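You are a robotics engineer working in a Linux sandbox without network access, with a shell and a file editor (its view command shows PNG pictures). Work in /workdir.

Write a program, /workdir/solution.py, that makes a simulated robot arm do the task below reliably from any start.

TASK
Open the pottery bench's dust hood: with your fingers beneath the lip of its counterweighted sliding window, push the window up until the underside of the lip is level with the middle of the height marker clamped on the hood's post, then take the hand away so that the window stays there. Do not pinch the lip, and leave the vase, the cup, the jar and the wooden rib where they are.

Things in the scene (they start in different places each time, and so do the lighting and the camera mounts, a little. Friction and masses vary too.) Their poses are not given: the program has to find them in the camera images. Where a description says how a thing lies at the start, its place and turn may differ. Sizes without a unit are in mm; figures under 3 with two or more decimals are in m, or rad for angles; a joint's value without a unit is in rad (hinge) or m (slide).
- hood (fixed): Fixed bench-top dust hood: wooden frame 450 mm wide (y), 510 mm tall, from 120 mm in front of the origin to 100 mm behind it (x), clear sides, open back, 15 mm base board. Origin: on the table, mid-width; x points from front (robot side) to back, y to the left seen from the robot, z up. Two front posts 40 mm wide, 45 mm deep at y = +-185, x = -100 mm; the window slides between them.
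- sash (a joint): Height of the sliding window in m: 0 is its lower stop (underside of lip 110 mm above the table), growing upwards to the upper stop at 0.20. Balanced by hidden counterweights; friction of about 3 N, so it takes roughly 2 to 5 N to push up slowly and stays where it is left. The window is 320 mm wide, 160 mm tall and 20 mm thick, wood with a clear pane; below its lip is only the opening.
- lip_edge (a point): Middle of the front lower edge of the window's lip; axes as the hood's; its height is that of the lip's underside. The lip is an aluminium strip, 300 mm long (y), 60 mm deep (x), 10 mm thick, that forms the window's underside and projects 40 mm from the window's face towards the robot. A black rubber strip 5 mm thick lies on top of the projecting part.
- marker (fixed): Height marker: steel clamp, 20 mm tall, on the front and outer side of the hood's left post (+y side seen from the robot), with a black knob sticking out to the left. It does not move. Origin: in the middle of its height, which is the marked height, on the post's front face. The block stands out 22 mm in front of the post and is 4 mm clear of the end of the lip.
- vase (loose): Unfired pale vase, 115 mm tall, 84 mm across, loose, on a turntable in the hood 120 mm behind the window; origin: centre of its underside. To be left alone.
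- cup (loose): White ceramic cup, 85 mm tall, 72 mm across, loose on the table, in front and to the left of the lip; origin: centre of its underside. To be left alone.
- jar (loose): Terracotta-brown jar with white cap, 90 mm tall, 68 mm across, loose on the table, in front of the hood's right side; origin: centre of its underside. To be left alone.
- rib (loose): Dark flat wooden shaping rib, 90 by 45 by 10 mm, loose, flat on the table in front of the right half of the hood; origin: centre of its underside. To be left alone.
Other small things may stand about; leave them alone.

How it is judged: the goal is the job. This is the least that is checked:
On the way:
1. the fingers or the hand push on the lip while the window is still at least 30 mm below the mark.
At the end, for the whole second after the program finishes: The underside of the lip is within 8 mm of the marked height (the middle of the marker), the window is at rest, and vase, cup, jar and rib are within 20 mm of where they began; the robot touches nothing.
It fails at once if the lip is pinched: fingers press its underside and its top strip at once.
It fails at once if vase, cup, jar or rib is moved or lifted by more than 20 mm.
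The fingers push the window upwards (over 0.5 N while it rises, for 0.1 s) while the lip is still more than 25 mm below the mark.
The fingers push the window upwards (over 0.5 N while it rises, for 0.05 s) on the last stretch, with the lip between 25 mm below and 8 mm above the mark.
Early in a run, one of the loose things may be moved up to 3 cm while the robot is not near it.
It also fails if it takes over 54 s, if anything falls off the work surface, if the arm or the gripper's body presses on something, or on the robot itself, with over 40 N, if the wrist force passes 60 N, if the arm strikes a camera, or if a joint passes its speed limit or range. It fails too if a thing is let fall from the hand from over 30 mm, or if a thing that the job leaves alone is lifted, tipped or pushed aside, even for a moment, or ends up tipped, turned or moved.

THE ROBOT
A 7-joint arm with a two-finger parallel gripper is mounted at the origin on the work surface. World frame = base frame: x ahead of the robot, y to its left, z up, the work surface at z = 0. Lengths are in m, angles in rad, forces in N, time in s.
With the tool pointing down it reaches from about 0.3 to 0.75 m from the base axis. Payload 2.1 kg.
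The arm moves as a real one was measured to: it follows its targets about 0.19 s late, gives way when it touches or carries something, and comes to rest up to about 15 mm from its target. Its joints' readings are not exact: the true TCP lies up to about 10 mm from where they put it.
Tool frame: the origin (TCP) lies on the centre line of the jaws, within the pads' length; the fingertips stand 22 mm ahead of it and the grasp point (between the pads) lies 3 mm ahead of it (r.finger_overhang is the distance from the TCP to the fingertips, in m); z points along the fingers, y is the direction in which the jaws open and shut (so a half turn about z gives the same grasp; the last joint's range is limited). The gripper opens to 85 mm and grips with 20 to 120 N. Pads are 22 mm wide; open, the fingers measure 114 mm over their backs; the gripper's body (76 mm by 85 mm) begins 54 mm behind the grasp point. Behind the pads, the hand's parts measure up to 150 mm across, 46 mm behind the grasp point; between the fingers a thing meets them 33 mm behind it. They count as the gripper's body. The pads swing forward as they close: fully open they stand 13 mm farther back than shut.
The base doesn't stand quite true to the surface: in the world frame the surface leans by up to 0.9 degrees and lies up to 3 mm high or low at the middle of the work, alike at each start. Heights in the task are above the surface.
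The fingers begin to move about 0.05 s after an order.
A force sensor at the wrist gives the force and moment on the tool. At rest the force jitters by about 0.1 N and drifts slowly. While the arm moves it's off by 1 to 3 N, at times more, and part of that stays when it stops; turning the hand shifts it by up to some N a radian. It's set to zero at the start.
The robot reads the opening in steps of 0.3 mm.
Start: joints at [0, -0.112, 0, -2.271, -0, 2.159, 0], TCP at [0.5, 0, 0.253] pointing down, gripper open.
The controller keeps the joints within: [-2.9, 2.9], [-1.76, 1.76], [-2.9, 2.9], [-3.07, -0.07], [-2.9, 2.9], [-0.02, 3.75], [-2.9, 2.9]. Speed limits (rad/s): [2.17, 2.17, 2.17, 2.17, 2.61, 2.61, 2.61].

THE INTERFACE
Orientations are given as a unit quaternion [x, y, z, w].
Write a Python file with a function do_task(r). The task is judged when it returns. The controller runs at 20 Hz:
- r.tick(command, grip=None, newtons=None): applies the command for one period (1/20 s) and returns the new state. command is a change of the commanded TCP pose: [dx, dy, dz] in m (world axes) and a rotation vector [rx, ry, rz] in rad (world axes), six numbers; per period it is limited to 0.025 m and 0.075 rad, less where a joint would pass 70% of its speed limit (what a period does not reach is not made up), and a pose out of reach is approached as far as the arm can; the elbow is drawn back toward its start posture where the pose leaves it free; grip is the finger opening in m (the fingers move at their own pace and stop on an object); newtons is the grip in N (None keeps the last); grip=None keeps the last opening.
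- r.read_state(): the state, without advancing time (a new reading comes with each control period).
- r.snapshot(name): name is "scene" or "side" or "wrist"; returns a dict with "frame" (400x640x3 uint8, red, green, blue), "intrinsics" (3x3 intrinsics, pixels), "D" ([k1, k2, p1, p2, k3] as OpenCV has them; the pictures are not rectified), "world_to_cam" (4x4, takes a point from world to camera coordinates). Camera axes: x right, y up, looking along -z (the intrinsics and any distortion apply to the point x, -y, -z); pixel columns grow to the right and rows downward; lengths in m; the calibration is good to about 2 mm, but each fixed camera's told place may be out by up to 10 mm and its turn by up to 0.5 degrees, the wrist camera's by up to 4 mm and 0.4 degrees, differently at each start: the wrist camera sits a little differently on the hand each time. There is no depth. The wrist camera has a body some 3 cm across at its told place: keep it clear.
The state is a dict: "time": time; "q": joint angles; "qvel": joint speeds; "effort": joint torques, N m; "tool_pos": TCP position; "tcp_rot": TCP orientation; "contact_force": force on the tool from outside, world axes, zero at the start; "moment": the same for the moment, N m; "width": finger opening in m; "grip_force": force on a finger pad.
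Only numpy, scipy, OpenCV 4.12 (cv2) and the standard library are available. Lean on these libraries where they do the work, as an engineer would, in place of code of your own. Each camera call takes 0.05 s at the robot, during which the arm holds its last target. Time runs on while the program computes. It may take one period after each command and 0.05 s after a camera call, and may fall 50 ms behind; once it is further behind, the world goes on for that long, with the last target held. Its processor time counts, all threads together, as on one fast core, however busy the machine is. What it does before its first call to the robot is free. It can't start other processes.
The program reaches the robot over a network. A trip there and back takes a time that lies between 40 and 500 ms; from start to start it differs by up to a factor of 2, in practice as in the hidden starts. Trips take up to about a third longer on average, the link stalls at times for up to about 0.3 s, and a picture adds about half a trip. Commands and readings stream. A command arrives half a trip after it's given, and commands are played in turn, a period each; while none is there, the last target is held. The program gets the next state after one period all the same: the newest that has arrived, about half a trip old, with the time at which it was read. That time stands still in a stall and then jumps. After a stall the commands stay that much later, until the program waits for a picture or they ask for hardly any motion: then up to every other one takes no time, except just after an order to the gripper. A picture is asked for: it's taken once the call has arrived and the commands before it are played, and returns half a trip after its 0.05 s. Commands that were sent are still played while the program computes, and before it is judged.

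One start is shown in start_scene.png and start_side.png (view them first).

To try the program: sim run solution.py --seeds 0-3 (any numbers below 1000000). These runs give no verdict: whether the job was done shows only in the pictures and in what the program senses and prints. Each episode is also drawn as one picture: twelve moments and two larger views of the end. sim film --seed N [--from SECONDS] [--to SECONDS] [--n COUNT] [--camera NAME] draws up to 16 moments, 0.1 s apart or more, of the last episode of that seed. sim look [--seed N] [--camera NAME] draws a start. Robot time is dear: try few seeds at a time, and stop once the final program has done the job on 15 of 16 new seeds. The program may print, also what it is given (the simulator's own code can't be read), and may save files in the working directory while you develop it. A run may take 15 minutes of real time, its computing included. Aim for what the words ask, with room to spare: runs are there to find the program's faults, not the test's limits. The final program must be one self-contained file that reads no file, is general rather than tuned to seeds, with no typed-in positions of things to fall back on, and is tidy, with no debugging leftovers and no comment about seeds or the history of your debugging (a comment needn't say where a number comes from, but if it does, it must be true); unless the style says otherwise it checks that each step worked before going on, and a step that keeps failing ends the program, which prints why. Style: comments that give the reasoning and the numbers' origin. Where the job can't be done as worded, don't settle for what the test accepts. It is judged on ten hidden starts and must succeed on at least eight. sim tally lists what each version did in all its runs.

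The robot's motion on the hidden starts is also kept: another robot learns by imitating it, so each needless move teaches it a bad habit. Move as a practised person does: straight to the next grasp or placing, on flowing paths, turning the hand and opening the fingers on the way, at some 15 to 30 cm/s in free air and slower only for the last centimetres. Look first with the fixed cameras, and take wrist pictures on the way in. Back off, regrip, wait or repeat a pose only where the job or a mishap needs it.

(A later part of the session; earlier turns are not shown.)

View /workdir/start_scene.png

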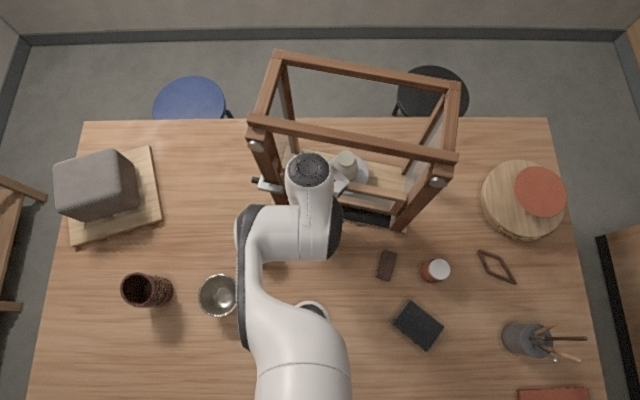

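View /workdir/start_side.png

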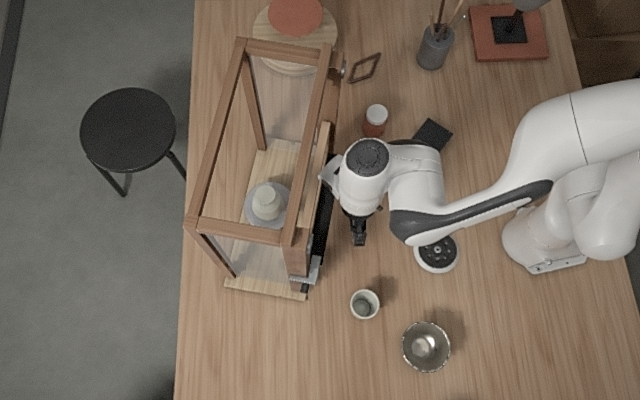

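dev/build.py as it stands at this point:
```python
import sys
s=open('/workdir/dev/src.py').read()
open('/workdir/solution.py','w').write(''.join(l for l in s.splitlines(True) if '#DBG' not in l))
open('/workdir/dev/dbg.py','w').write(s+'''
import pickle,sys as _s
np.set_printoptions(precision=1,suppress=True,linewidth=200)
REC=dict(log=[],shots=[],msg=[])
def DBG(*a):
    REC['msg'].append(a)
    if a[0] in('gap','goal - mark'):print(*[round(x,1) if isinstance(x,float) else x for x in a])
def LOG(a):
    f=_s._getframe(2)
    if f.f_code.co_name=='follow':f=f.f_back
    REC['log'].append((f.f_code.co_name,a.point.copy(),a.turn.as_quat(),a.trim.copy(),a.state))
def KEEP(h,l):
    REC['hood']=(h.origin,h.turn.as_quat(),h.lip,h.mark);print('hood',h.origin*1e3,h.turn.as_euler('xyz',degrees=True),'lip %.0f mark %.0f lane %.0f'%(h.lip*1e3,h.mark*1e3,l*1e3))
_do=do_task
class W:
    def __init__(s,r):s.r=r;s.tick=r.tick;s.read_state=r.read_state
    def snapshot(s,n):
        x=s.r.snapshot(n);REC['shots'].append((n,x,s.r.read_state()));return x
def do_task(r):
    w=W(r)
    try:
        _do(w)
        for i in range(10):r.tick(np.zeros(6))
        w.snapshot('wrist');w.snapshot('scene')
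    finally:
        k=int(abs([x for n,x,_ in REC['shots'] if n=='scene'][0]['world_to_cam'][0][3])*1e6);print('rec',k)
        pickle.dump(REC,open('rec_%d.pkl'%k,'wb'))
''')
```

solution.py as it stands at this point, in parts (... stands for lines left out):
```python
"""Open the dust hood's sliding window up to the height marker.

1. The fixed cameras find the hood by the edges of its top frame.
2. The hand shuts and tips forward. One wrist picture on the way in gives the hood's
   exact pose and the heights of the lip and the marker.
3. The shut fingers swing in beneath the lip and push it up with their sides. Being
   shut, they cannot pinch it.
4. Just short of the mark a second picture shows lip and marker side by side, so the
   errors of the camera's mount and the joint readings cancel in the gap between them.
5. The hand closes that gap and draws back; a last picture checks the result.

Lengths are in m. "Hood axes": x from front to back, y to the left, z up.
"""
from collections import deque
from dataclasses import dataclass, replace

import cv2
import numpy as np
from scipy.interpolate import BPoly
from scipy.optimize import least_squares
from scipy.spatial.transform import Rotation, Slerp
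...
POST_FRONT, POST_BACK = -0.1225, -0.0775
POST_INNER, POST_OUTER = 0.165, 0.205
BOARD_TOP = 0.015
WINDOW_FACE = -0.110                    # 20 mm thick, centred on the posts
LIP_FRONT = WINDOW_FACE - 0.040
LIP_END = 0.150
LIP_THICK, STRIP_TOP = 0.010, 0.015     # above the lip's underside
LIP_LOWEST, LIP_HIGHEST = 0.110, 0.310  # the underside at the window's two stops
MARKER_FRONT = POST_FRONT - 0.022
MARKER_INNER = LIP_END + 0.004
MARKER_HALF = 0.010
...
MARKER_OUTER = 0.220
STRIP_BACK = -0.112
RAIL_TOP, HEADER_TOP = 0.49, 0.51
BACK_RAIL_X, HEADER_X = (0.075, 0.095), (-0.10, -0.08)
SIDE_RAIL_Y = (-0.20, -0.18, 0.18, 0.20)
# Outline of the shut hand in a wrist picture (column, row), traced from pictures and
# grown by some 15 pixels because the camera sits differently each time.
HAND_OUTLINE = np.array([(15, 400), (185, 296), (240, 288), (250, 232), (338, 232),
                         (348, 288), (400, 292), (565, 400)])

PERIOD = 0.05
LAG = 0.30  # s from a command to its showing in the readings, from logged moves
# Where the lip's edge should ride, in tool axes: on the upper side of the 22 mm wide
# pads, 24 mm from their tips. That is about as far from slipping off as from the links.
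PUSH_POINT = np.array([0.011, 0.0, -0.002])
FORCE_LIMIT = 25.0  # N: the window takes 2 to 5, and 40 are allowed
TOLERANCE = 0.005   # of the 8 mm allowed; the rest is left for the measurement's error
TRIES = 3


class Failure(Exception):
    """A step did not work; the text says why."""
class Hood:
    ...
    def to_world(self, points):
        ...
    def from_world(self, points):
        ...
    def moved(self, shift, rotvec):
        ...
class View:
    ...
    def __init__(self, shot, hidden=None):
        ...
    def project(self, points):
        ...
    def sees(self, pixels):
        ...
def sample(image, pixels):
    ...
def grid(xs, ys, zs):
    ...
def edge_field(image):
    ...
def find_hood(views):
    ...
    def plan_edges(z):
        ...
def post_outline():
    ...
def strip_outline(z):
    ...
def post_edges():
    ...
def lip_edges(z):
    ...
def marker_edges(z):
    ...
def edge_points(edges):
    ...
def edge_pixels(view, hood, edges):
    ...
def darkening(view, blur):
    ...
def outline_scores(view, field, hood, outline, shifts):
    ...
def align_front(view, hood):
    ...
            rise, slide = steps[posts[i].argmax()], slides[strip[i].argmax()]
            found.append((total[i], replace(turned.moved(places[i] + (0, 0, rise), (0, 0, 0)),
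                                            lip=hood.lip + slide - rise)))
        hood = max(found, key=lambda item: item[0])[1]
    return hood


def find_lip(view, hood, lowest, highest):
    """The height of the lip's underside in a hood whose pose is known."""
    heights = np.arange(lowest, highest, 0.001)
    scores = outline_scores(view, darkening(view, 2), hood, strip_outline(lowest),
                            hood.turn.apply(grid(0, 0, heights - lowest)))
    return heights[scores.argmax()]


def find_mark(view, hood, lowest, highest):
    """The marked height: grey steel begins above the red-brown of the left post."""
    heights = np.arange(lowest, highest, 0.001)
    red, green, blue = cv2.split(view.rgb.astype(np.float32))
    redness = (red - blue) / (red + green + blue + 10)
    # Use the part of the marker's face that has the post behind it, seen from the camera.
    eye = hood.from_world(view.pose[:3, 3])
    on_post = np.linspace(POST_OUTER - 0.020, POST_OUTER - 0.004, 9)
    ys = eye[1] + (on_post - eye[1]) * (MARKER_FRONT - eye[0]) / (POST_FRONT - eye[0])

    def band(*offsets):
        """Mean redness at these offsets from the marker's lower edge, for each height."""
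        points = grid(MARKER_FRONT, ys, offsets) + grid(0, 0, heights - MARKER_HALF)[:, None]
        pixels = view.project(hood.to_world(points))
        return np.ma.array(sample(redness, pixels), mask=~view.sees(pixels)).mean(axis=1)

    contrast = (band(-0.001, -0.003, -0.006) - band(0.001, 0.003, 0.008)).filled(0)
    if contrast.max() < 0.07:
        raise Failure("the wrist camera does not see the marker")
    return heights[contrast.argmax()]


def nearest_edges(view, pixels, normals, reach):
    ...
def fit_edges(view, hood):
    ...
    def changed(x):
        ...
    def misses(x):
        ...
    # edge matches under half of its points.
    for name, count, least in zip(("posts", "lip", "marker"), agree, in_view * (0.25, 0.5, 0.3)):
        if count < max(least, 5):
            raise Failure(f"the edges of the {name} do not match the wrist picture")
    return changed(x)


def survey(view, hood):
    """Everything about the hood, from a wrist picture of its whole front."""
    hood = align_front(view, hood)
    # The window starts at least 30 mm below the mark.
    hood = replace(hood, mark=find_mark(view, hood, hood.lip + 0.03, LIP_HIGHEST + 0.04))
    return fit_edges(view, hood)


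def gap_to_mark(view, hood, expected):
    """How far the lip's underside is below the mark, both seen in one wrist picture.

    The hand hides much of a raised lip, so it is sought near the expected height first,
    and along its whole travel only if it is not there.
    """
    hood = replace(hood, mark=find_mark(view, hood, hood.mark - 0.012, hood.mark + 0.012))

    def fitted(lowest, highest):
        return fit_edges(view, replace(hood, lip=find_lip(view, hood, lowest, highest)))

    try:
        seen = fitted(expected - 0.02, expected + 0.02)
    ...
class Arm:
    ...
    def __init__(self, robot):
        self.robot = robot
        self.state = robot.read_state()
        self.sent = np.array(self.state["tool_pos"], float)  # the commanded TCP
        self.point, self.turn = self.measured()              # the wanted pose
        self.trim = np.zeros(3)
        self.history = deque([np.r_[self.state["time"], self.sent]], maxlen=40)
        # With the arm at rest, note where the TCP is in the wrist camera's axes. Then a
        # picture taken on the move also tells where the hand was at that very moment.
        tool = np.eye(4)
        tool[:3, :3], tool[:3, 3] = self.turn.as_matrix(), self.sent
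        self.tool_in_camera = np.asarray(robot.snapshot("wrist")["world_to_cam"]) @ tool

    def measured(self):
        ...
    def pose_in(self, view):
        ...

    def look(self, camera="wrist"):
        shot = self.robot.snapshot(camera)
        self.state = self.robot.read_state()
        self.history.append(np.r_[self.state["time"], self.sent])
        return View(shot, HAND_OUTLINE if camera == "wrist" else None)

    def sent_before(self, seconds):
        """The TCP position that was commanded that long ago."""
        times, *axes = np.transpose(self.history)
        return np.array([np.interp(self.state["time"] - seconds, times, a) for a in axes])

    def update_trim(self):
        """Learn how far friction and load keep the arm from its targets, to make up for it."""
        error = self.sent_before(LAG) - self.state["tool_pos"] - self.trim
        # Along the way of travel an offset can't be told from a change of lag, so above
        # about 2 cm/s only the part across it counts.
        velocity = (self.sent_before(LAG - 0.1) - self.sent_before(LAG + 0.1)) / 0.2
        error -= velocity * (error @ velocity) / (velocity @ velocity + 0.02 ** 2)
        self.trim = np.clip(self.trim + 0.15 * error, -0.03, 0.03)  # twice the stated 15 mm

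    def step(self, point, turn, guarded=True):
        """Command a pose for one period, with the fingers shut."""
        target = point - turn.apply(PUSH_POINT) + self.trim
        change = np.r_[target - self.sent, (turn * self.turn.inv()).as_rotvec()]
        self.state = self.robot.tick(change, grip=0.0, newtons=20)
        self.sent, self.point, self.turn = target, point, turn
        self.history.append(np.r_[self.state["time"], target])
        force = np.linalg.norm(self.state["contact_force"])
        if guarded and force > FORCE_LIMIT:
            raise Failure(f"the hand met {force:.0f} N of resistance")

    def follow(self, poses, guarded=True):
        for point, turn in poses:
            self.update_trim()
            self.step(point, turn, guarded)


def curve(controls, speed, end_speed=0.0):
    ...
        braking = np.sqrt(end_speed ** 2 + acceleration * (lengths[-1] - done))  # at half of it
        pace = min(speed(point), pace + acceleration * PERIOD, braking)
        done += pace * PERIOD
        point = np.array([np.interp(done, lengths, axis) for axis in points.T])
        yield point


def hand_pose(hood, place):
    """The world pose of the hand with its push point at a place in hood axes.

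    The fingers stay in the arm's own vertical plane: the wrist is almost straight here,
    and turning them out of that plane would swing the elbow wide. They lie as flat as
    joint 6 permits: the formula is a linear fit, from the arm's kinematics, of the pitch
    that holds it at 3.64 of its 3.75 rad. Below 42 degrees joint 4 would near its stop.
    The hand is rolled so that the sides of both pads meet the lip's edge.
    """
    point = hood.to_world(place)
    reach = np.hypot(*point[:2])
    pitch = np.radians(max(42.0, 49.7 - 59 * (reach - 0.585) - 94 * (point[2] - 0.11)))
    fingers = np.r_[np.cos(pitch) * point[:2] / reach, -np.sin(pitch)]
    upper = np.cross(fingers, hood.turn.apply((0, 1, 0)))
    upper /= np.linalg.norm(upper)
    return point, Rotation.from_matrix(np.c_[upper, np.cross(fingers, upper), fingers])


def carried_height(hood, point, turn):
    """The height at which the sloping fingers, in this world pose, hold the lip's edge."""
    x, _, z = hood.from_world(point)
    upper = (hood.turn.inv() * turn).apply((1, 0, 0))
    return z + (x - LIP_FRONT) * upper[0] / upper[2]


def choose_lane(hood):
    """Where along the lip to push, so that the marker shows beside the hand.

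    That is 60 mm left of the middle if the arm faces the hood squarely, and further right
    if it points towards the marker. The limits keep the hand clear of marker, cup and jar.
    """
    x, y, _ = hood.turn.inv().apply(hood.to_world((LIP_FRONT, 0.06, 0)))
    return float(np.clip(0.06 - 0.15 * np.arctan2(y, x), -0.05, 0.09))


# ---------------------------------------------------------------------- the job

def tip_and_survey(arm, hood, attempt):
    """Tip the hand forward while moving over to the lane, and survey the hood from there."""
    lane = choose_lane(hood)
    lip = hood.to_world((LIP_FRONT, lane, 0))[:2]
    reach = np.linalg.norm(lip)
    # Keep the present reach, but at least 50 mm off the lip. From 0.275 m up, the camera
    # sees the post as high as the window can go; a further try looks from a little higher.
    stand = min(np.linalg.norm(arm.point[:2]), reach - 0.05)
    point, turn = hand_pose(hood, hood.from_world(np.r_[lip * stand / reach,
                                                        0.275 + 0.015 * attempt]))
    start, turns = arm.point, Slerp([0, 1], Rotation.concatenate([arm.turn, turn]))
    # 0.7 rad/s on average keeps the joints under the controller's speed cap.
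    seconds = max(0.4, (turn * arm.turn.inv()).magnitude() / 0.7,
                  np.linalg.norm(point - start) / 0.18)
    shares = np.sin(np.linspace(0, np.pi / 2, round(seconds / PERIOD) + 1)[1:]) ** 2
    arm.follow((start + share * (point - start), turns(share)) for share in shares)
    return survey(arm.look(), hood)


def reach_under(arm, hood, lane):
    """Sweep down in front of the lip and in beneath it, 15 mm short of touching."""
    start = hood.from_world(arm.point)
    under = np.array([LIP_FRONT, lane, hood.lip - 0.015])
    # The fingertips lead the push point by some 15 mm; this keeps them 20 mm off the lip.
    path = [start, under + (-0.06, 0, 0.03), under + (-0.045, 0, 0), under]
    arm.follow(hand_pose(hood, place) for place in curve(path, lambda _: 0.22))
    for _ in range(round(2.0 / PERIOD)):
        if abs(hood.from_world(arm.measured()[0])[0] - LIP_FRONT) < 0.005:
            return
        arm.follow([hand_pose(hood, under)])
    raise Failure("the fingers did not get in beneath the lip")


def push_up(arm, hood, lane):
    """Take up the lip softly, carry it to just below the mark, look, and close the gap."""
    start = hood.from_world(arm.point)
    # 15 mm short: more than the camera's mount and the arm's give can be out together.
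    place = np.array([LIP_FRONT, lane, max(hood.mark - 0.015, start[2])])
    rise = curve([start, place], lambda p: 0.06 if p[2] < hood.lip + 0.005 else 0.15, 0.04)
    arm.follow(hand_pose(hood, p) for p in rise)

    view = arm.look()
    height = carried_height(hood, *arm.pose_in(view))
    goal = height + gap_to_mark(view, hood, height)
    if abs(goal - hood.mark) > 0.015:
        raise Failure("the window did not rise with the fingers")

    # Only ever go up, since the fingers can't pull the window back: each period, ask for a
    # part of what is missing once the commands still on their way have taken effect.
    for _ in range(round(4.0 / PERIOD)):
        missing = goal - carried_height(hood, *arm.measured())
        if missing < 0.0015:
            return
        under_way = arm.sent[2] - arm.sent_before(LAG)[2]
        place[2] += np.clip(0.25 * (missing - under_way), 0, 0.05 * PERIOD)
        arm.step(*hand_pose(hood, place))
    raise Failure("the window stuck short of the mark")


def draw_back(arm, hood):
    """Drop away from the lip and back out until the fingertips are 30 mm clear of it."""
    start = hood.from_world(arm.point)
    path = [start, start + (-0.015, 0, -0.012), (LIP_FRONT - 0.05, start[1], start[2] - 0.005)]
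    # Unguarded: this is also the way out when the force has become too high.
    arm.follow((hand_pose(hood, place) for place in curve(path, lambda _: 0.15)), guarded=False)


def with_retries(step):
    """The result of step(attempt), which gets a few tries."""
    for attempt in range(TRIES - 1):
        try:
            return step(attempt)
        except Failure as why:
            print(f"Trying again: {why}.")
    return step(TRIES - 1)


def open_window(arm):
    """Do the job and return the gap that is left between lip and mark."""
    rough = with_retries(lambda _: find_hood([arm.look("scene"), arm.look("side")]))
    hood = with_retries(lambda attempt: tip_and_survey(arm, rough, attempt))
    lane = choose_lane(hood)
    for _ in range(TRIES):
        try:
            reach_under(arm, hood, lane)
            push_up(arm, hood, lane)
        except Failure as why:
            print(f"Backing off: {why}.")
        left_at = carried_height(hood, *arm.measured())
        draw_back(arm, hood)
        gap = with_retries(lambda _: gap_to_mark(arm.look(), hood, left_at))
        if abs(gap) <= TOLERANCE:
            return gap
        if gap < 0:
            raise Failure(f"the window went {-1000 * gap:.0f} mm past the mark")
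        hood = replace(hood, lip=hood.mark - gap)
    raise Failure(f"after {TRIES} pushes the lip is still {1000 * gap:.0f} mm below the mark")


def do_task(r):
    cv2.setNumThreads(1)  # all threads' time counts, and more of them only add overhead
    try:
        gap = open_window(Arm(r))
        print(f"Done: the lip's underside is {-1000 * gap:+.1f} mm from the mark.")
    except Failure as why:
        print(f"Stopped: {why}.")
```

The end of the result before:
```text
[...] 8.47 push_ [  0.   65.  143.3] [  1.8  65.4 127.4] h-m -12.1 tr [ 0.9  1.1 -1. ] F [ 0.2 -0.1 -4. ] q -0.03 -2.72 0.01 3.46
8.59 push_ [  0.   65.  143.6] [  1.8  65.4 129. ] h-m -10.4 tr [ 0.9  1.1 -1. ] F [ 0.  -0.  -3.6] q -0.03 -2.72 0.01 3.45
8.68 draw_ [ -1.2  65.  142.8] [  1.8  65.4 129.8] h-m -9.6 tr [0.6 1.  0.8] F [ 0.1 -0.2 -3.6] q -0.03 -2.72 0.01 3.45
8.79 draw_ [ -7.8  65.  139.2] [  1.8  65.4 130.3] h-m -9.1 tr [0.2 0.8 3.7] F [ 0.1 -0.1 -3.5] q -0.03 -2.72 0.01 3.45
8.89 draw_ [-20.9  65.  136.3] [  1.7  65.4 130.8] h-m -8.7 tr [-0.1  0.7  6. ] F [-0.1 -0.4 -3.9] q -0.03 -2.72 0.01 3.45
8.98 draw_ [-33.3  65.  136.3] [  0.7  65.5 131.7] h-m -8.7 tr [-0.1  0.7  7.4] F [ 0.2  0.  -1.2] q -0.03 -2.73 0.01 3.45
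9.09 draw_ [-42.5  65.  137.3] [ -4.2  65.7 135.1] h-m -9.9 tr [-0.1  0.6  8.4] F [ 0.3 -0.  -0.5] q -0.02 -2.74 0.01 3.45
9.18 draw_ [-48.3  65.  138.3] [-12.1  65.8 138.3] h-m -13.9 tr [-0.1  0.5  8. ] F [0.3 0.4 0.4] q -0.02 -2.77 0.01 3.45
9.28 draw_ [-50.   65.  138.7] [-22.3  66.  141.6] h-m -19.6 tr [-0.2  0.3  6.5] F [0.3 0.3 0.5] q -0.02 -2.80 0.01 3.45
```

```bash
cd /workdir; cat > dev/sh.py <<'E'
import sys,pickle,cv2,numpy as np
cols=[]
for k in sys.argv[1:]:
    d=pickle.load(open(f'dev/rec_{k}.pkl','rb'))
    w=[s['frame'][::-1,::-1,::-1] for n,s,_ in d['shots'] if n=='wrist'][1:]
    cols.append([w[0][:330]]+[x[:200] for x in w[1:]])
n=max(map(len,cols))
cv2.imwrite('dev/a.png',np.hstack([np.vstack(c+[c[-1]*0]*(n-len(c))) for c in cols]))
E
python3 dev/sh.py 33233 87017
```

View /workdir/dev/a.png

View /workdir/pics/film_7_0.png

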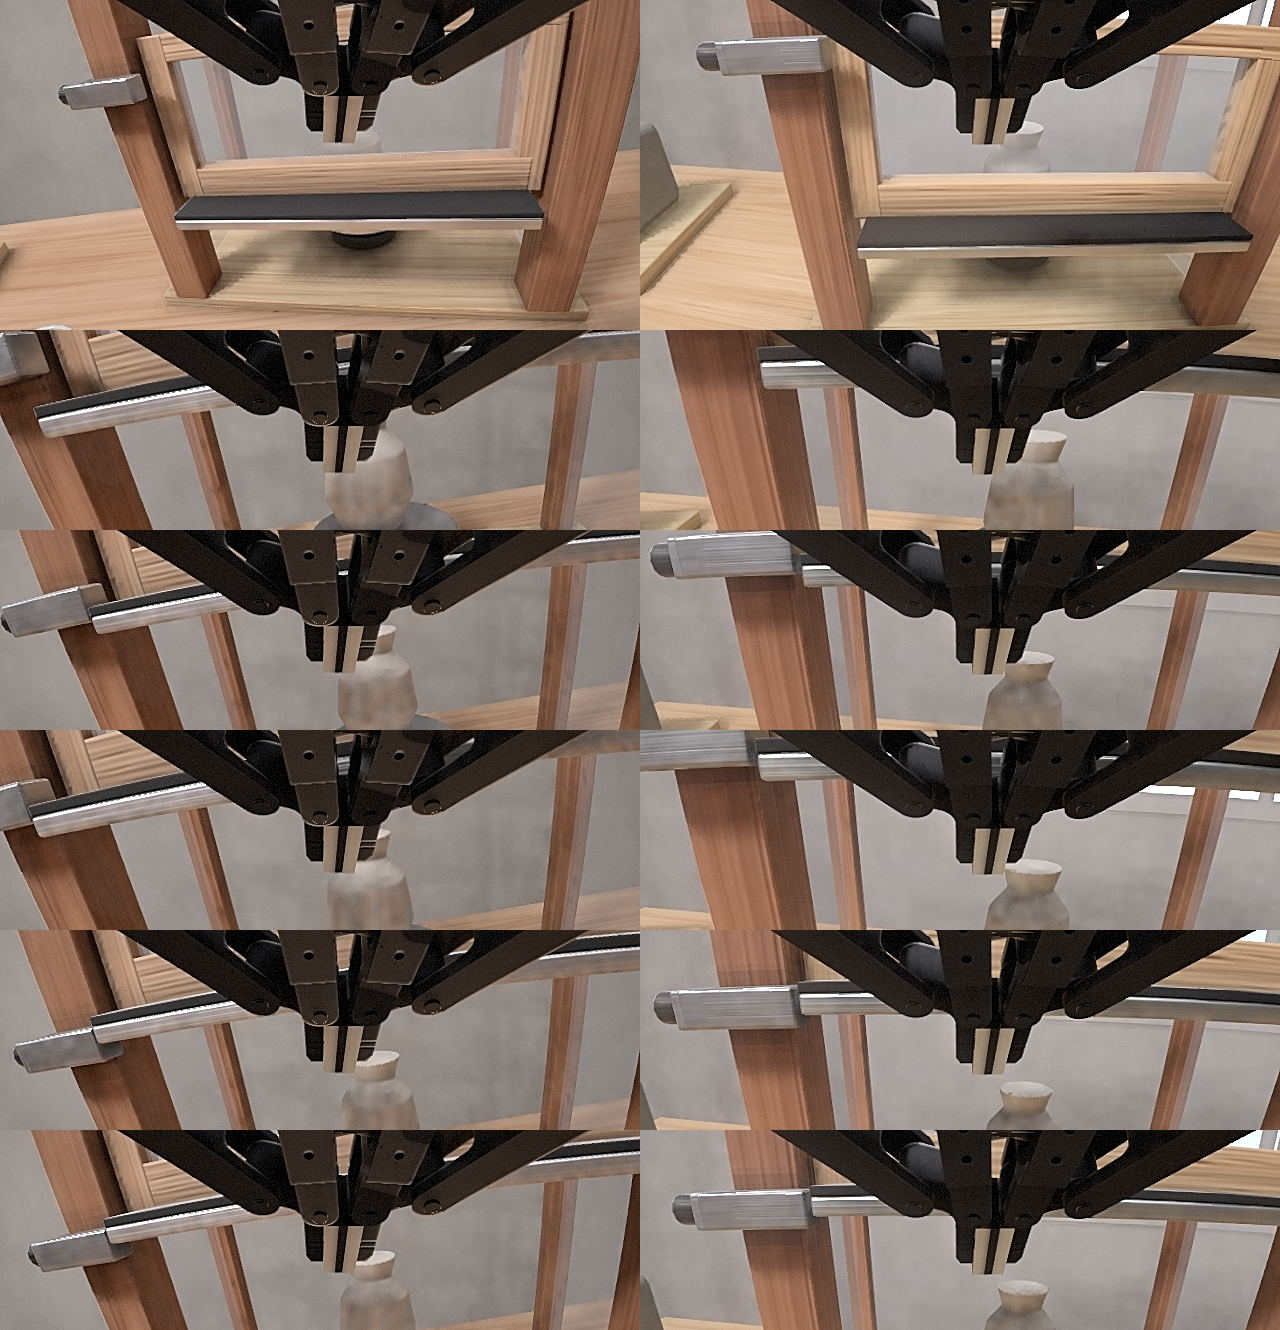

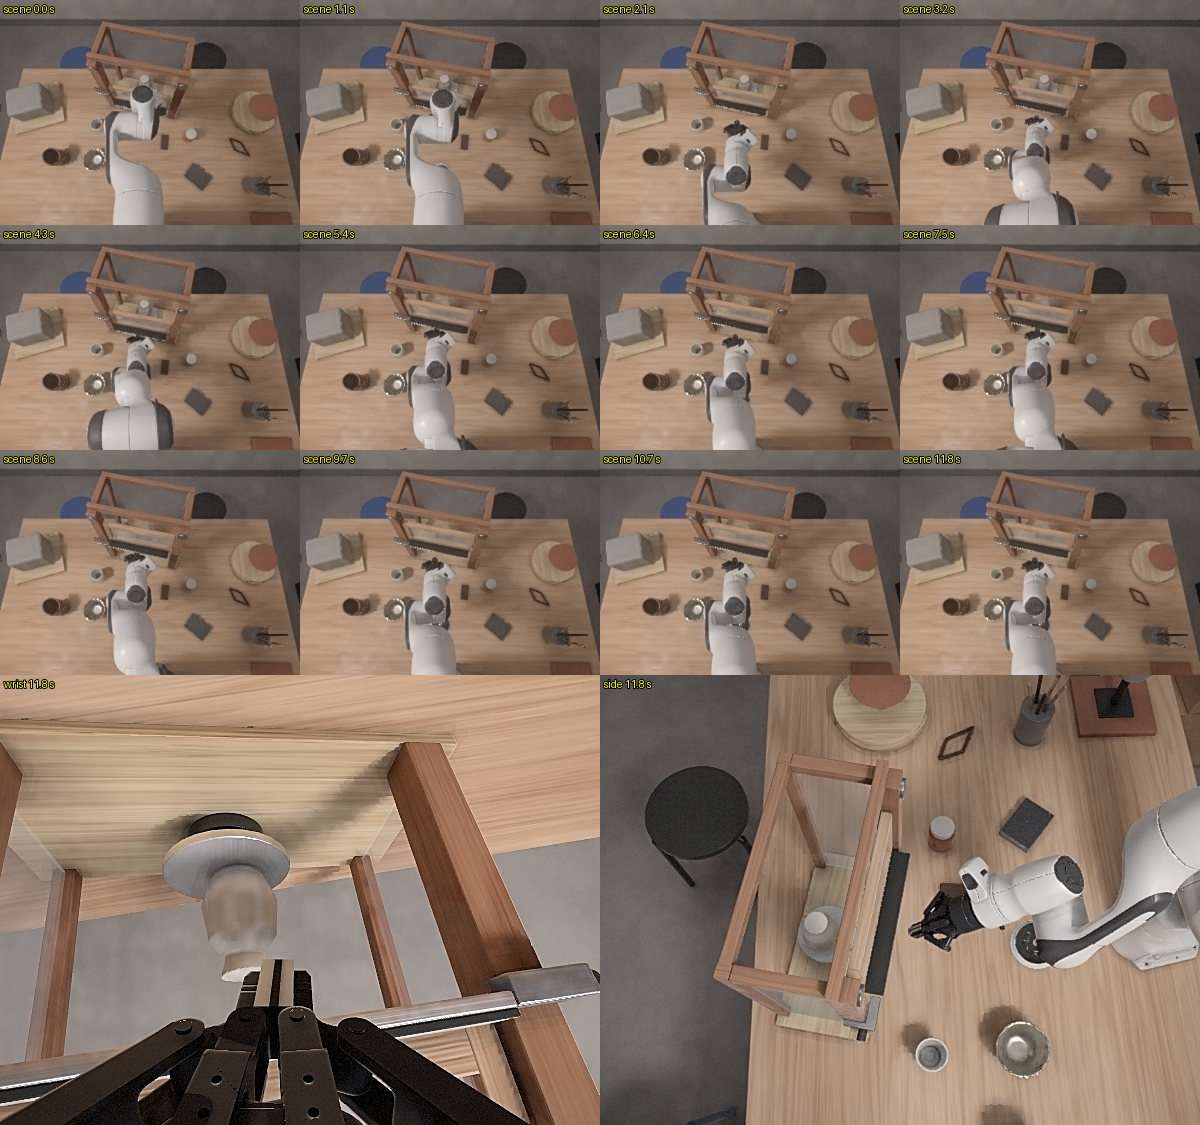

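```bash
cd /workdir; cat > dev/t3.py <<'E'
import sys;sys.path.insert(0,'dev')
import dbg as V
from dbg import *
np.set_printoptions(precision=1)
V.DBG=lambda *a:print('     ',*a) if a[0] in('fit','mark') else None
cols=[]
for k in sys.argv[1:]:
    d=pickle.load(open(f'dev/rec_{k}.pkl','rb'));o,q,l,m=d['hood'];h=Hood(o,Rotation.from_quat(q),l,m);ims=[];print(k,m)
    for s in [s for n,s,_ in d['shots'] if n=='wrist'][3:]:
        v=View(s,HAND_OUTLINE)
        g=replace(h,mark=find_mark(v,h,m-.012,m+.012),lip=find_lip(v,h,m-.05,m+.01));f=fit_edges(v,g)
        print('coarse lip %.1f mark %.1f'%((g.lip-m)*1e3,(g.mark-m)*1e3),'gap %.1f'%((f.mark-f.lip)*1e3),'lip',(h.from_world(f.to_world([LIP_FRONT,.05,f.lip]))-[LIP_FRONT,.05,m])*1e3,'mark',(h.from_world(f.to_world([MARKER_FRONT,.185,f.mark]))-[MARKER_FRONT,.185,m])*1e3)
        S=3;im=cv2.resize(v.rgb[...,::-1],None,fx=S,fy=S,interpolation=cv2.INTER_CUBIC)
        for p in edge_pixels(v,f,post_edges()+lip_edges(f.lip)+marker_edges(f.mark))[0]:cv2.circle(im,tuple(np.round((p+.5)*S-.5).astype(int).tolist()),2,(0,255,0),-1)
        ims.append(im[::-1,::-1][:450,:900])
    cols.append(np.vstack(ims))
cv2.imwrite('dev/a.png',np.hstack(cols))
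E
python3 dev/t3.py 33233 87017
```

View /workdir/dev/a.png

```text
33233 0.24889466703153615
      mark 0.3047437138027615 0.24789466703153615
      fit [56 38 27] [73 39 28] [-1.7  1.7 -1.6 -0.2 -5.1 -3.4  1.7  2.1]
coarse lip -18.0 mark -1.0 gap 17.4 lip [ -2.5   1.3 -18. ] mark [-2.1  1.2 -0.5]
      mark 0.281492870478403 0.24789466703153615
      fit [50 36  5] [65 43  6] [-1.9  2.1 -2.4  1.3 -8.9 -4.   2.2  2.6]
coarse lip -18.0 mark -1.0 gap 17.3 lip [ -3.2   1.4 -18.2] mark [-2.8  1.3 -0.3]
      mark 0.3180545480163009 0.24789466703153615
      fit [69 40 30] [73 44 30] [-1.5  2.4 -0.8  0.2  2.8 -5.5  0.7  1.1]
coarse lip 0.0 mark -1.0 gap -0.7 lip [-1.3  2.2 -0. ] mark [-0.6  2.2 -0.8]
      mark 0.29022811077259203 0.24789466703153615
      fit [71 43 29] [76 44 30] [-1.6  2.  -0.6  1.7  1.5 -3.9  1.5  0.7]
coarse lip -1.0 mark -1.0 gap -0.8 lip [-1.6  1.5  0.1] mark [-1.1  1.5 -0.6]
87017 0.2670510643390475
      mark 0.15033038160060547 0.2670510643390475
      fit [69  8 18] [80 16 18] [ -0.1   4.5  -2.6 -13.8  13.2 -23.4   1.5   4. ]
coarse lip -17.0 mark 0.0 gap 19.4 lip [  4.1   6.6 -18.2] mark [ 7.6  6.7 -0.4]
      mark 0.16129745818950514 0.2660510643390475
      fit [54 13 12] [62 41 12] [ -1.    6.8  -0.9 -10.    5.1 -33.5   2.1   2.3]
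Traceback (most recent call last):
  File "/workdir/dev/t3.py", line 11, in <module>
    g=replace(h,mark=find_mark(v,h,m-.012,m+.012),lip=find_lip(v,h,m-.05,m+.01));f=fit_edges(v,g)
                                                                                   ~~~~~~~~~^^^^^
  File "/workdir/dev/dbg.py", line 361, in fit_edges
    raise Failure(f"the edges of the {name} do not match the wrist picture")
dbg.Failure: the edges of the lip do not match the wrist picture
```

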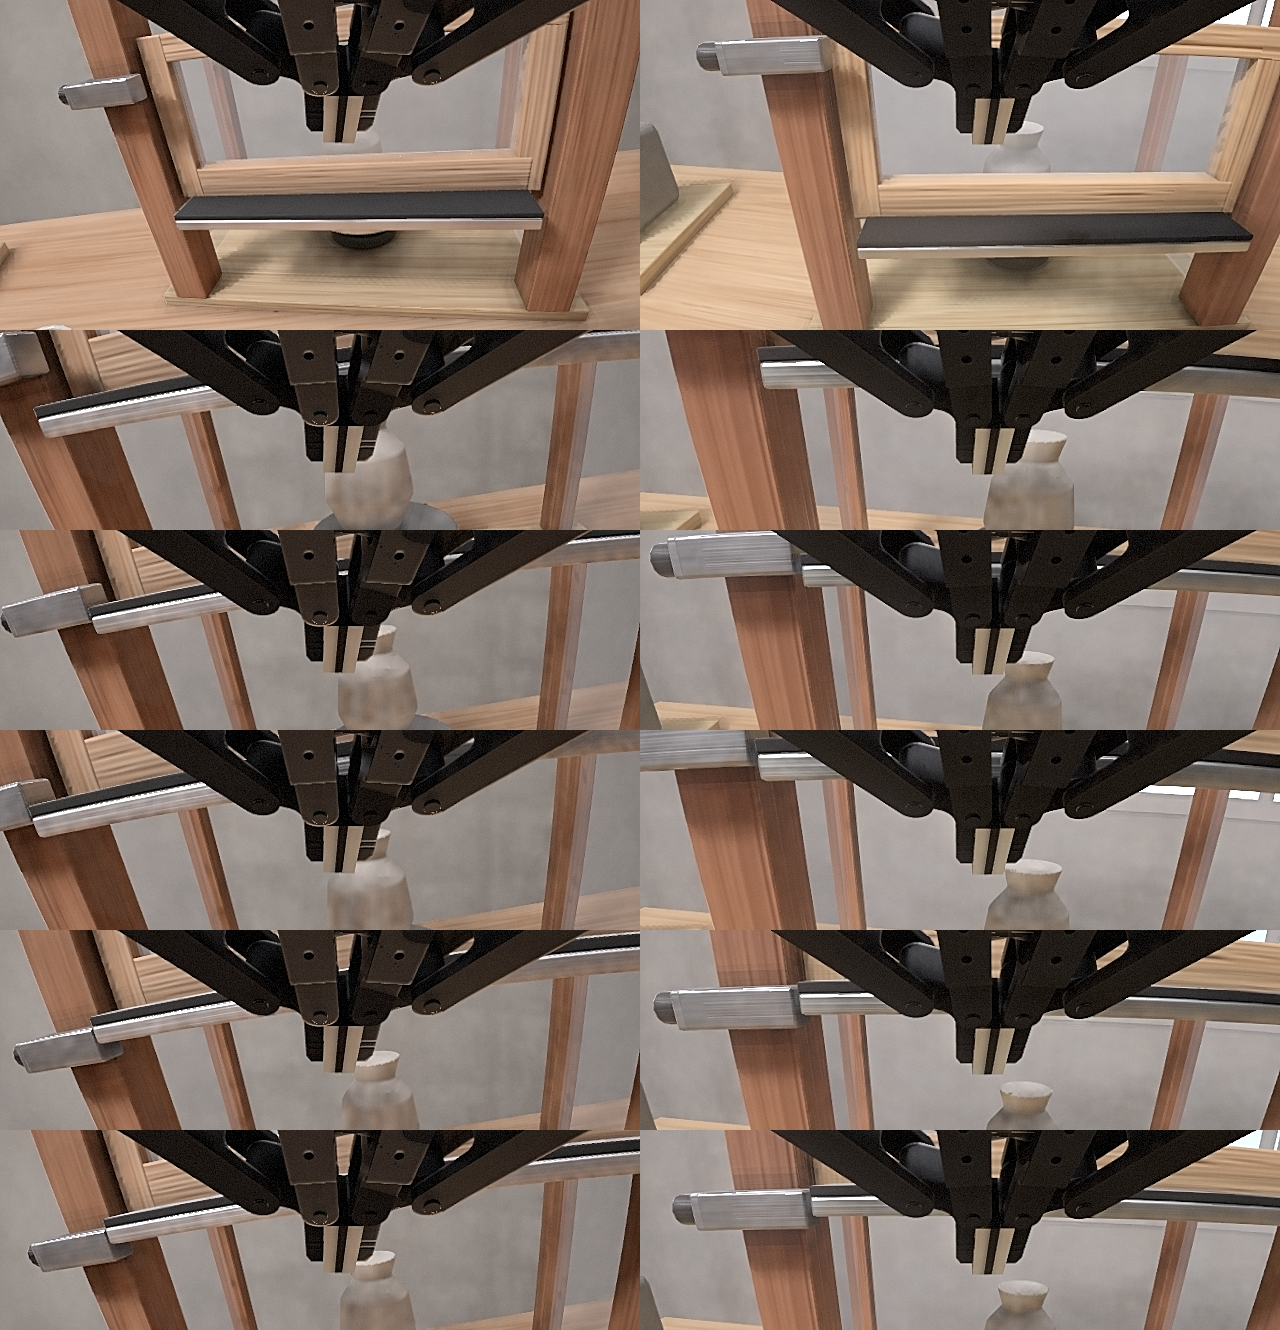

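```bash
cd /workdir; cat > dev/t4.py <<'E'
import sys;sys.path.insert(0,'dev')
from dbg import *
rows=[]
for k in sys.argv[1:]:
    d=pickle.load(open(f'dev/rec_{k}.pkl','rb'));o,q,l,m=d['hood'];h=Hood(o,Rotation.from_quat(q),l,m)
    for i,s in enumerate([s for n,s,_ in d['shots'] if n=='wrist'][1:-1]):
        v=View(s,HAND_OUTLINE);top=(m if i else l)+.025
        ys=np.arange(.24,-.16,-.00025);zs=top-np.arange(0,.07,.0004)
        px=v.project(h.to_world(grid(LIP_FRONT,ys,zs))).reshape(len(ys),len(zs),2).transpose(1,0,2)
        im=sample(v.rgb,px)[...,::-1].copy();im[~v.sees(px),0]=120
        for mm in range(0,70,5):im[int(mm/.4),::(8 if mm==25 else 40)]=(0,255,0)
        rows.append(im)
cv2.imwrite('dev/b.png',np.vstack(rows))
E
python3 dev/t4.py 33233 87017
```

View /workdir/dev/b.png

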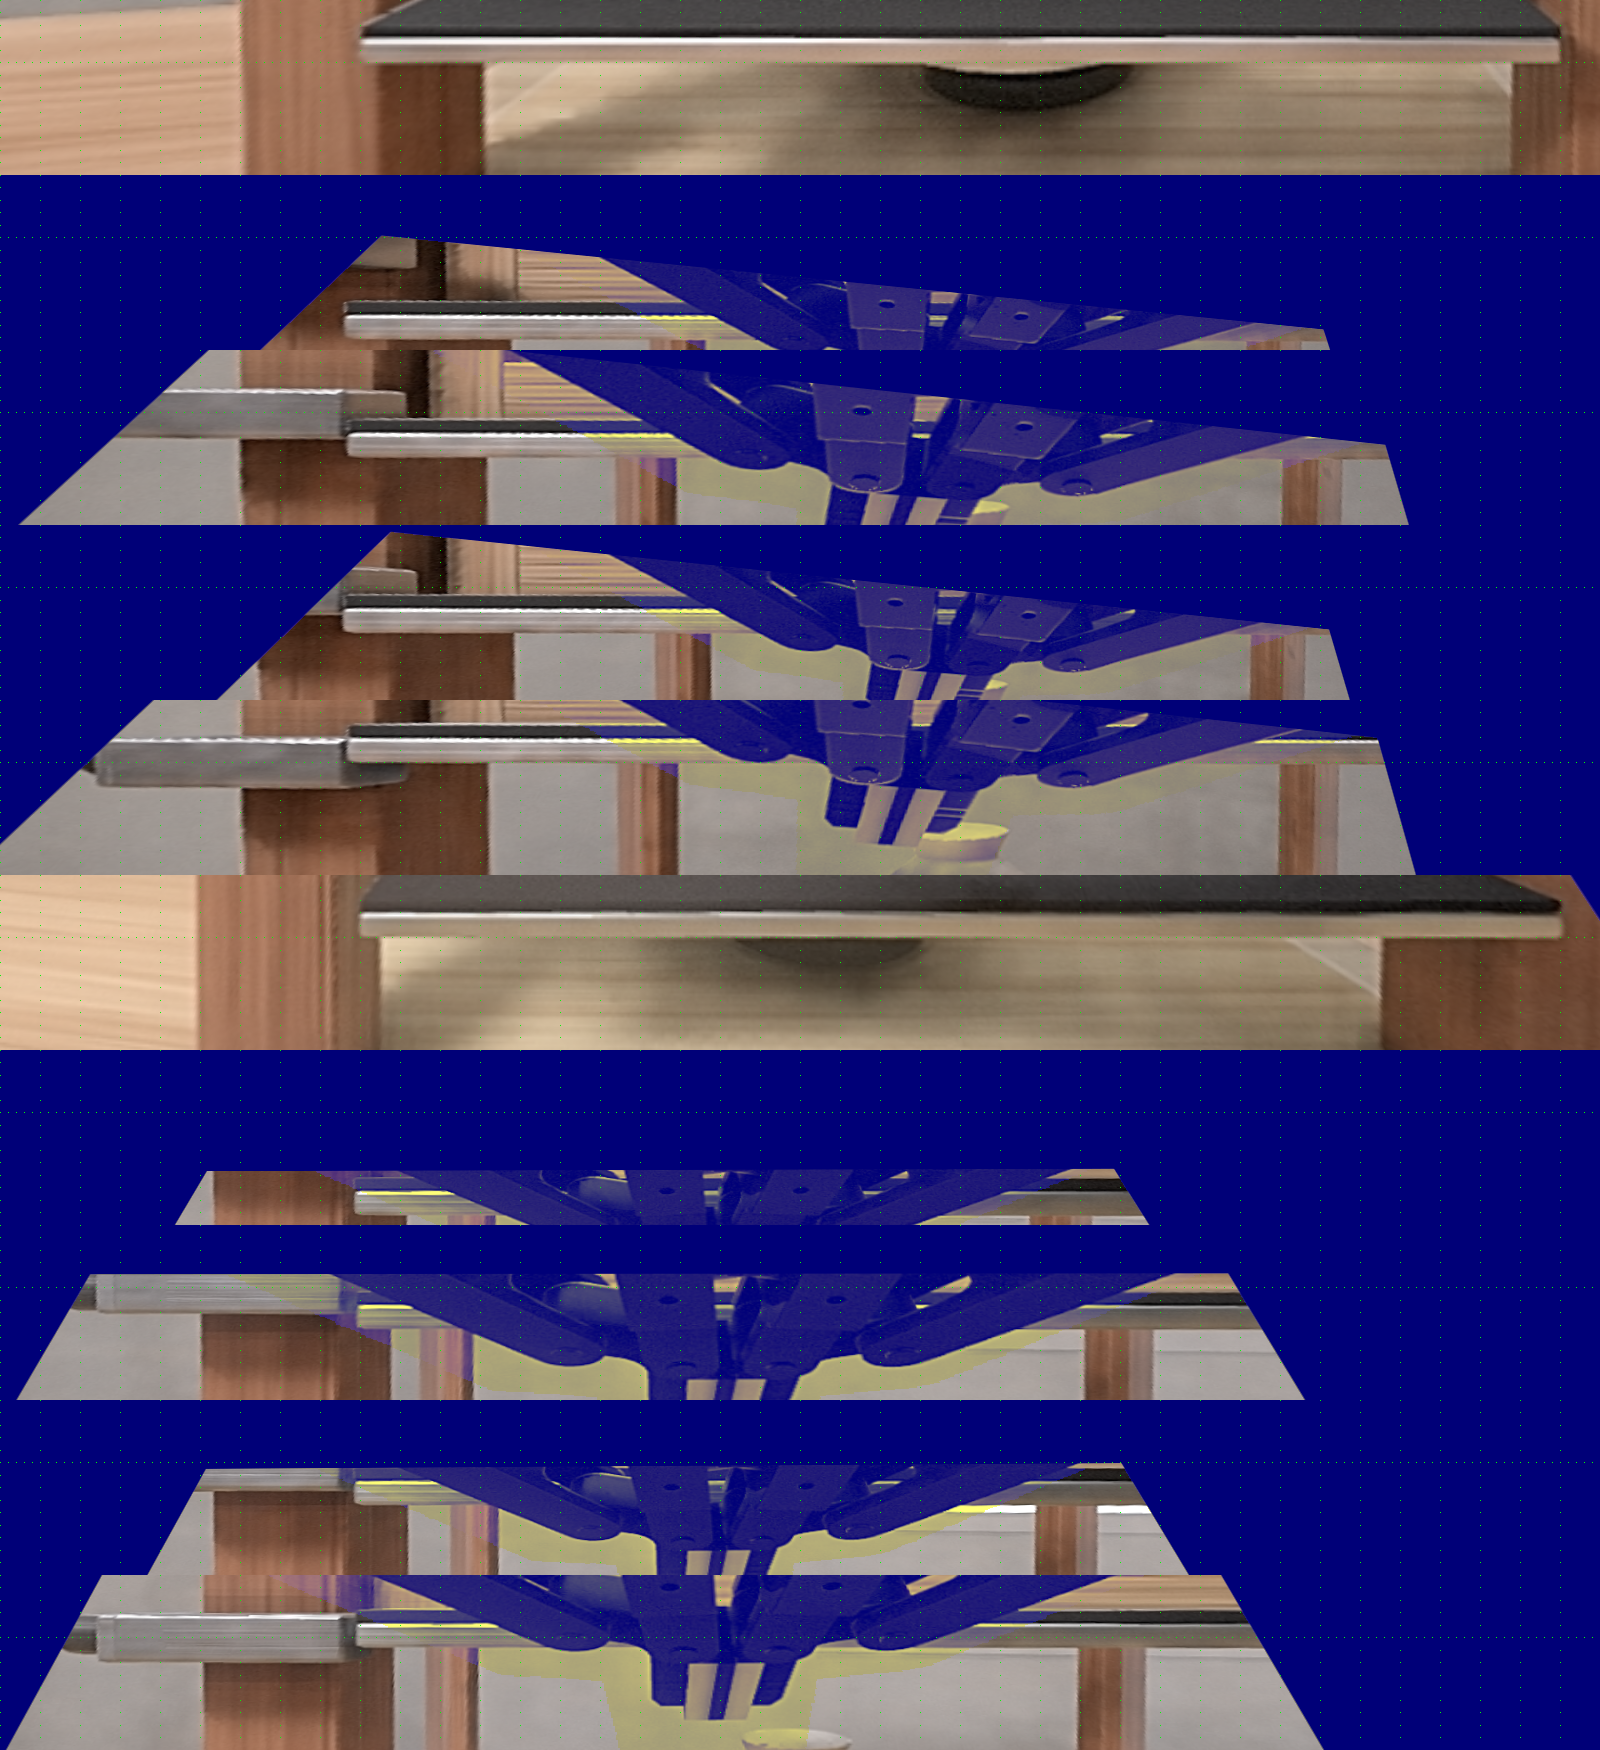

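```bash
cd /workdir; python3 - <<'E'
s=open('dev/src.py').read()
def rep(a,b):
    global s
    assert s.count(a)==1,a
    s=s.replace(a,b)
def sect(a,b,t):
    global s
    i=s.index(a);s=s[:i]+t+(s[s.index(b,i):] if b else '')
sect('4. Just short','5. The hand','''4. As the push slows, a second picture shows how far the lip still is from the mark.
   One camera measures both heights from nearly the same pose, so the errors of its
   mount and of the joint readings cancel.
''')
sect("# Where the lip's edge should","FORCE_LIMIT",'''# Where the lip's edge should ride, in tool axes: on the upper side of the 22 mm wide pads,
# level with the grasp point. That leaves 19 mm of pad before it would slip off the tips.
PUSH_POINT = np.array([0.011, 0.0, 0.003])
# The lip may be seen this much higher or lower on the fingers than their readings put it:
# the wrist camera's errors (4 + 2 mm and 0.4 degrees), magnified by the fingers' slope.
MAX_OFFSET = 0.011
''')
sect('def find_lip','def find_mark','''def measure_lip(view, hood, expected):
    """The height of the lip's underside, near the expected one, seen from about its level.

    The underside itself can melt into the room behind it, so this takes the edge 10 mm
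    above, where the black strip meets the aluminium.
    """
    step = 0.00025
    heights = expected + np.arange(-MAX_OFFSET - 0.008, MAX_OFFSET + 0.008, step)
    points = grid(LIP_FRONT, np.linspace(-LIP_END, LIP_END, 150)[2:-2], LIP_THICK)
    pixels = view.project(hood.to_world(points + grid(0, 0, heights)[:, None]))
    light = np.log(view.colour[..., 0] + 10)
    face = np.ma.array(sample(light, pixels), mask=~view.sees(pixels))
    # Compare 2.5 mm above each height, the strip's middle, with as much below it.
    n = round(0.0025 / step)
    contrast = (face[:-2 * n] - face[2 * n:]).mean(axis=1)
    darkness = np.median(light[::8, ::8]) - face[2 * n:].mean(axis=1)
    best = n + (contrast + darkness)[n:-n].filled(-np.inf).argmax()
    DBG('lip', contrast[best], darkness[best], face[best + 2 * n].count()) #DBG
    if min(contrast.filled(0)[best], darkness.filled(0)[best]) < 0.3:
        raise Failure("the lip is not where the fingers should have brought it")
    # The edge itself is the steepest millimetre between those two levels.
    near = face[best:best + 2 * n + 1]
    return heights[best + 2 + (near[:-4] - near[4:]).mean(axis=1).argmax()]


''')
rep('heights = np.arange(lowest, highest, 0.001)','heights = np.arange(lowest, highest, 0.0005)')
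rep('band(-0.001, -0.003, -0.006) - band(0.001, 0.003, 0.008)','band(-0.0005, -0.003, -0.006) - band(0.0005, 0.003, 0.008)')
sect('def survey','# ------','''def survey(view, hood):
    """Everything about the hood, from a wrist picture of its whole front."""
    hood = align_front(view, replace(hood, lip=LIP_LOWEST))
    # The lip is grey too, so search from 30 mm above it, the least gap at the start,
    # unless an earlier survey has found the mark lower than that.
    lowest = min(hood.lip + 0.03, hood.mark - 0.02)
    return fit_edges(view, replace(hood, mark=find_mark(view, hood, lowest, LIP_HIGHEST + 0.04)))


def inspect(view, hood):
    """Both heights anew, from a picture of the raised lip beside the marker."""
    return replace(hood, lip=measure_lip(view, hood, hood.mark),
                   mark=find_mark(view, hood, hood.mark - 0.01, hood.mark + 0.01))


''')
rep('''        self.history = deque([np.r_[self.state["time"], self.sent]], maxlen=40)
''','''        self.history = deque([np.r_[self.state["time"], self.sent]], maxlen=40)
        self.lag = LAG
''')
rep('''        self.history.append(np.r_[self.state["time"], self.sent])
        return View''','''        self.remember()
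        self.lag = LAG  # waiting for a picture lets late commands catch up
        return View''')
sect('    def sent_before','    def update_trim','''    def remember(self):
        """Note the command with its time, which runs on even while the readings stall."""
        self.history.append(np.r_[max(self.state["time"], self.history[-1][0] + PERIOD), self.sent])

    def sent_before(self, seconds):
        """The TCP position commanded that long before the latest reading."""
        times, *axes = np.transpose(self.history)
        return np.array([np.interp(self.state["time"] - seconds, times, a) for a in axes])

''')
rep('self.sent_before(LAG) -','self.sent_before(self.lag) -')
rep('(self.sent_before(LAG - 0.1) - self.sent_before(LAG + 0.1))','(self.sent_before(self.lag - 0.1) - self.sent_before(self.lag + 0.1))')
rep('''        self.state = self.robot.tick(change, grip=0.0, newtons=20)
''','''        before = self.state["time"]
        self.state = self.robot.tick(change, grip=0.0, newtons=20)
        jump = self.state["time"] - before - PERIOD
        if jump > PERIOD:  # the link has stalled, and commands now run that much later
            self.lag = max(self.lag, LAG + jump)
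''')
rep('''        self.history.append(np.r_[self.state["time"], target])
''','''        self.remember()
''')
sect('    def follow','def hand_pose','''    def follow(self, poses):
        """Go through the poses, a period each, trimming the arm's offset on the way."""
        for point, turn in poses:
            self.update_trim()
            self.step(point, turn)


def curve(controls, speed, end_speed=0.03):
    """Points one period apart on a Bezier curve; speed(point) is the speed limit there.

    The arm's lag rounds off what is left of the speed at the end.
    """
    speeding, braking = 1.0, 0.4  # m/s^2; brake gently, lest the window run on by itself
    points = BPoly(np.array(controls, float)[:, None], [0, 1])(np.linspace(0, 1, 100))
    lengths = np.r_[0, np.linalg.norm(np.diff(points, axis=0), axis=1).cumsum()]
    point, done, pace = points[0], 0.0, 0.0
    while done < lengths[-1]:
        pace = min(speed(point), pace + speeding * PERIOD,
                   np.sqrt(end_speed ** 2 + 2 * braking * (lengths[-1] - done)))
        done += pace * PERIOD
        point = np.array([np.interp(done, lengths, axis) for axis in points.T])
        yield point


''')
rep('reach - 0.585) - 94 * (point[2] - 0.11)','reach - 0.59) - 94 * (point[2] - 0.105)')
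sect('def choose_lane','# ------','''def choose_lane(hood):
    """Where along the lip to push, so that marker and lip show beside the hand.

    That is 55 mm left of the middle if the arm faces the hood squarely, and further right
    if it points towards the marker. The limits keep the hand clear of marker, cup and jar.
    """
    x, y, _ = hood.turn.inv().apply(hood.to_world((LIP_FRONT, 0.055, 0)))
    return float(np.clip(0.055 - 0.15 * np.arctan2(y, x), -0.05, 0.09))


''')
rep('''    shares = np.sin(np.linspace(0, np.pi / 2, round(seconds / PERIOD) + 1)[1:]) ** 2
    arm.follow((start + share * (point - start), turns(share)) for share in shares)
''','''    # No trimming: in this turn the joints' unequal lags would pass for an offset.
    for share in np.sin(np.linspace(0, np.pi / 2, round(seconds / PERIOD) + 1)[1:]) ** 2:
        arm.step(start + share * (point - start), turns(share))
''')
rep('''    for _ in range(round(2.0 / PERIOD)):
        if abs(hood.from_world(arm.measured()[0])[0] - LIP_FRONT) < 0.005:''','''    # Within 8 mm the pads already reach beneath the edge; the rest comes as they rise.
    for _ in range(round(2.0 / PERIOD)):
        if abs(hood.from_world(arm.measured()[0])[0] - LIP_FRONT) < 0.008:''')
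rep('by some 15 mm; this keeps them 20 mm off the lip.','by some 12 mm; this keeps them 20 mm off the lip.')
sect('def push_up','def with_retries','''def carry_up(arm, hood, lane):
    """Take up the lip softly and carry it most of the way; return its offset on the fingers."""
    # 15 mm short is more than the offset can be, so this can't pass the mark.
    path = [hood.from_world(arm.point), (LIP_FRONT, lane, hood.mark - 0.015)]
    rise = curve(path, lambda place: 0.08 if place[2] < hood.lip else 0.16, end_speed=0.06)
    arm.follow(hand_pose(hood, place) for place in rise)
    view = arm.look()
    height = carried_height(hood, *arm.pose_in(view))
    return measure_lip(view, hood, height) - height


def close_gap(arm, hood, offset):
    """Ease the lip up to the mark, only ever from below: the fingers can't pull it back."""
    goal = hood.mark - offset
    DBG('offset', offset * 1e3) #DBG
    place = hood.from_world(arm.point)
    for _ in range(round(5.0 / PERIOD)):
        missing = goal - carried_height(hood, *arm.measured())
        if missing < 0.002:  # the arm runs on by about this much
            return
        # Ask for part of what will be missing once the commands under way have acted.
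        # The loaded arm hangs some 5 to 10 mm below its target: past the first 5, creep.
        under_way = arm.sent[2] - arm.sent_before(arm.lag + PERIOD)[2]
        most = np.clip(goal + 0.005 - place[2], 0.015 * PERIOD, 0.07 * PERIOD)
        place[2] += np.clip(0.4 * (missing - under_way), 0, most)
        arm.step(*hand_pose(hood, place))
    raise Failure("the window stuck short of the mark")


def draw_back(arm, hood):
    """Drop away from the lip and back out until the fingertips are some 35 mm clear of it."""
    start = hood.from_world(arm.point)
    back = min(0.0, LIP_FRONT - 0.05 - start[0])
    path = [start, start + back * np.array([0.3, 0, 0.24]), start + back * np.array([1, 0, 0.2])]
    for place in curve(path, lambda _: 0.16):
        # Unguarded: this is also the way out when the force has become too high.
        arm.step(*hand_pose(hood, place), guarded=False)


''')
sect('def open_window','def do_task','''def open_window(arm):
    """Do the job and return the gap that is left between lip and mark."""
    hood = with_retries(lambda _: find_hood([arm.look("scene"), arm.look("side")]))
    hood = with_retries(lambda attempt: tip_and_survey(arm, hood, attempt))
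    lane = choose_lane(hood)
    KEEP(hood, lane) #DBG
    offset = MAX_OFFSET  # until it is measured, assume the one that stops lowest
    for _ in range(TRIES):
        try:
            reach_under(arm, hood, lane)
            # On a shorter way the lagging fingers might not yet bear the lip in the picture.
            if hood.mark - hood.lip > 0.06:
                offset = carry_up(arm, hood, lane)
            close_gap(arm, hood, offset)
            draw_back(arm, hood)
            hood = inspect(arm.look(), hood)
            offset -= hood.mark - hood.lip  # a further push makes up what this one lacked
        except Failure as why:
            print(f"Backing off for a new look: {why}.")
            draw_back(arm, hood)
            hood = with_retries(lambda attempt: tip_and_survey(arm, hood, attempt))
        gap = hood.mark - hood.lip
        if abs(gap) <= TOLERANCE:
            return gap
        if gap < 0:
            raise Failure(f"the window went {-1000 * gap:.0f} mm past the mark")
    raise Failure(f"after {TRIES} pushes the lip is still {1000 * gap:.0f} mm below the mark")


''')
open('dev/src.py','w').write(s)
E
sed -i "s/in('gap','goal - mark')/in('offset','lip','mark','find')/; s/round(x,1) if isinstance(x,float)/round(float(x),3) if isinstance(x,(float,np.floating))/" dev/build.py; python3 dev/build.py
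cat > dev/t5.py <<'E'
import sys;sys.path.insert(0,'dev')
from dbg import *
for k in sys.argv[1:]:
    d=pickle.load(open(f'dev/rec_{k}.pkl','rb'));o,q,l,m=d['hood'];h=Hood(o,Rotation.from_quat(q),l,m)
    class Rb:
        read_state=lambda s:d['shots'][0][2]
        snapshot=lambda s,n:d['shots'][0][1]
    a=Arm(Rb());W=[View(s,HAND_OUTLINE) for n,s,_ in d['shots'] if n=='wrist']
    for v in (W[2],W[4]):
        c=carried_height(h,*a.pose_in(v));print('=> carried %.1f offset %.1f'%((c-m)*1e3,(measure_lip(v,h,c)-c)*1e3))
    for v in W[5:]:
        g=inspect(v,h);print('=> lip %.1f mark %.1f'%((g.lip-m)*1e3,(g.mark-m)*1e3))
        try:g=survey(v,h);print('   resurvey gap',(g.mark-g.lip)*1e3)
        except Failure as e:print(e)
    try:print('false lip',measure_lip(W[1],h,m))
    except Failure as e:print('ok:',e)
E
python3 dev/t5.py 33233 87017
```

```text
lip 1.908 1.847 33
=> carried -46.9 offset 6.3
lip 1.942 1.847 33
=> carried -25.2 offset 7.0
lip 1.736 1.681 30
mark 0.298 0.248
=> lip 0.0 mark -1.0
mark 0.291 0.251
   resurvey gap -0.5496139361284291
lip 1.548 1.551 34
mark 0.302 0.248
=> lip 0.0 mark -1.0
mark 0.27 0.253
   resurvey gap -1.3589969631040422
lip 0.236 0.604 19
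ok: the lip is not where the fingers should have brought it
lip 1.724 2.111 11
=> carried -45.4 offset 4.0
lip 1.654 2.081 9
=> carried -24.6 offset 7.3
lip 1.447 1.801 27
mark 0.141 0.267
=> lip -4.2 mark -0.5
mark 0.129 0.269
   resurvey gap 1.517341878535472
lip 1.444 1.784 30
mark 0.114 0.267
=> lip -4.0 mark -0.5
mark 0.114 0.267
the edges of the lip do not match the wrist picture
lip 0.532 0.452 21
false lip 0.2630510643390475
```

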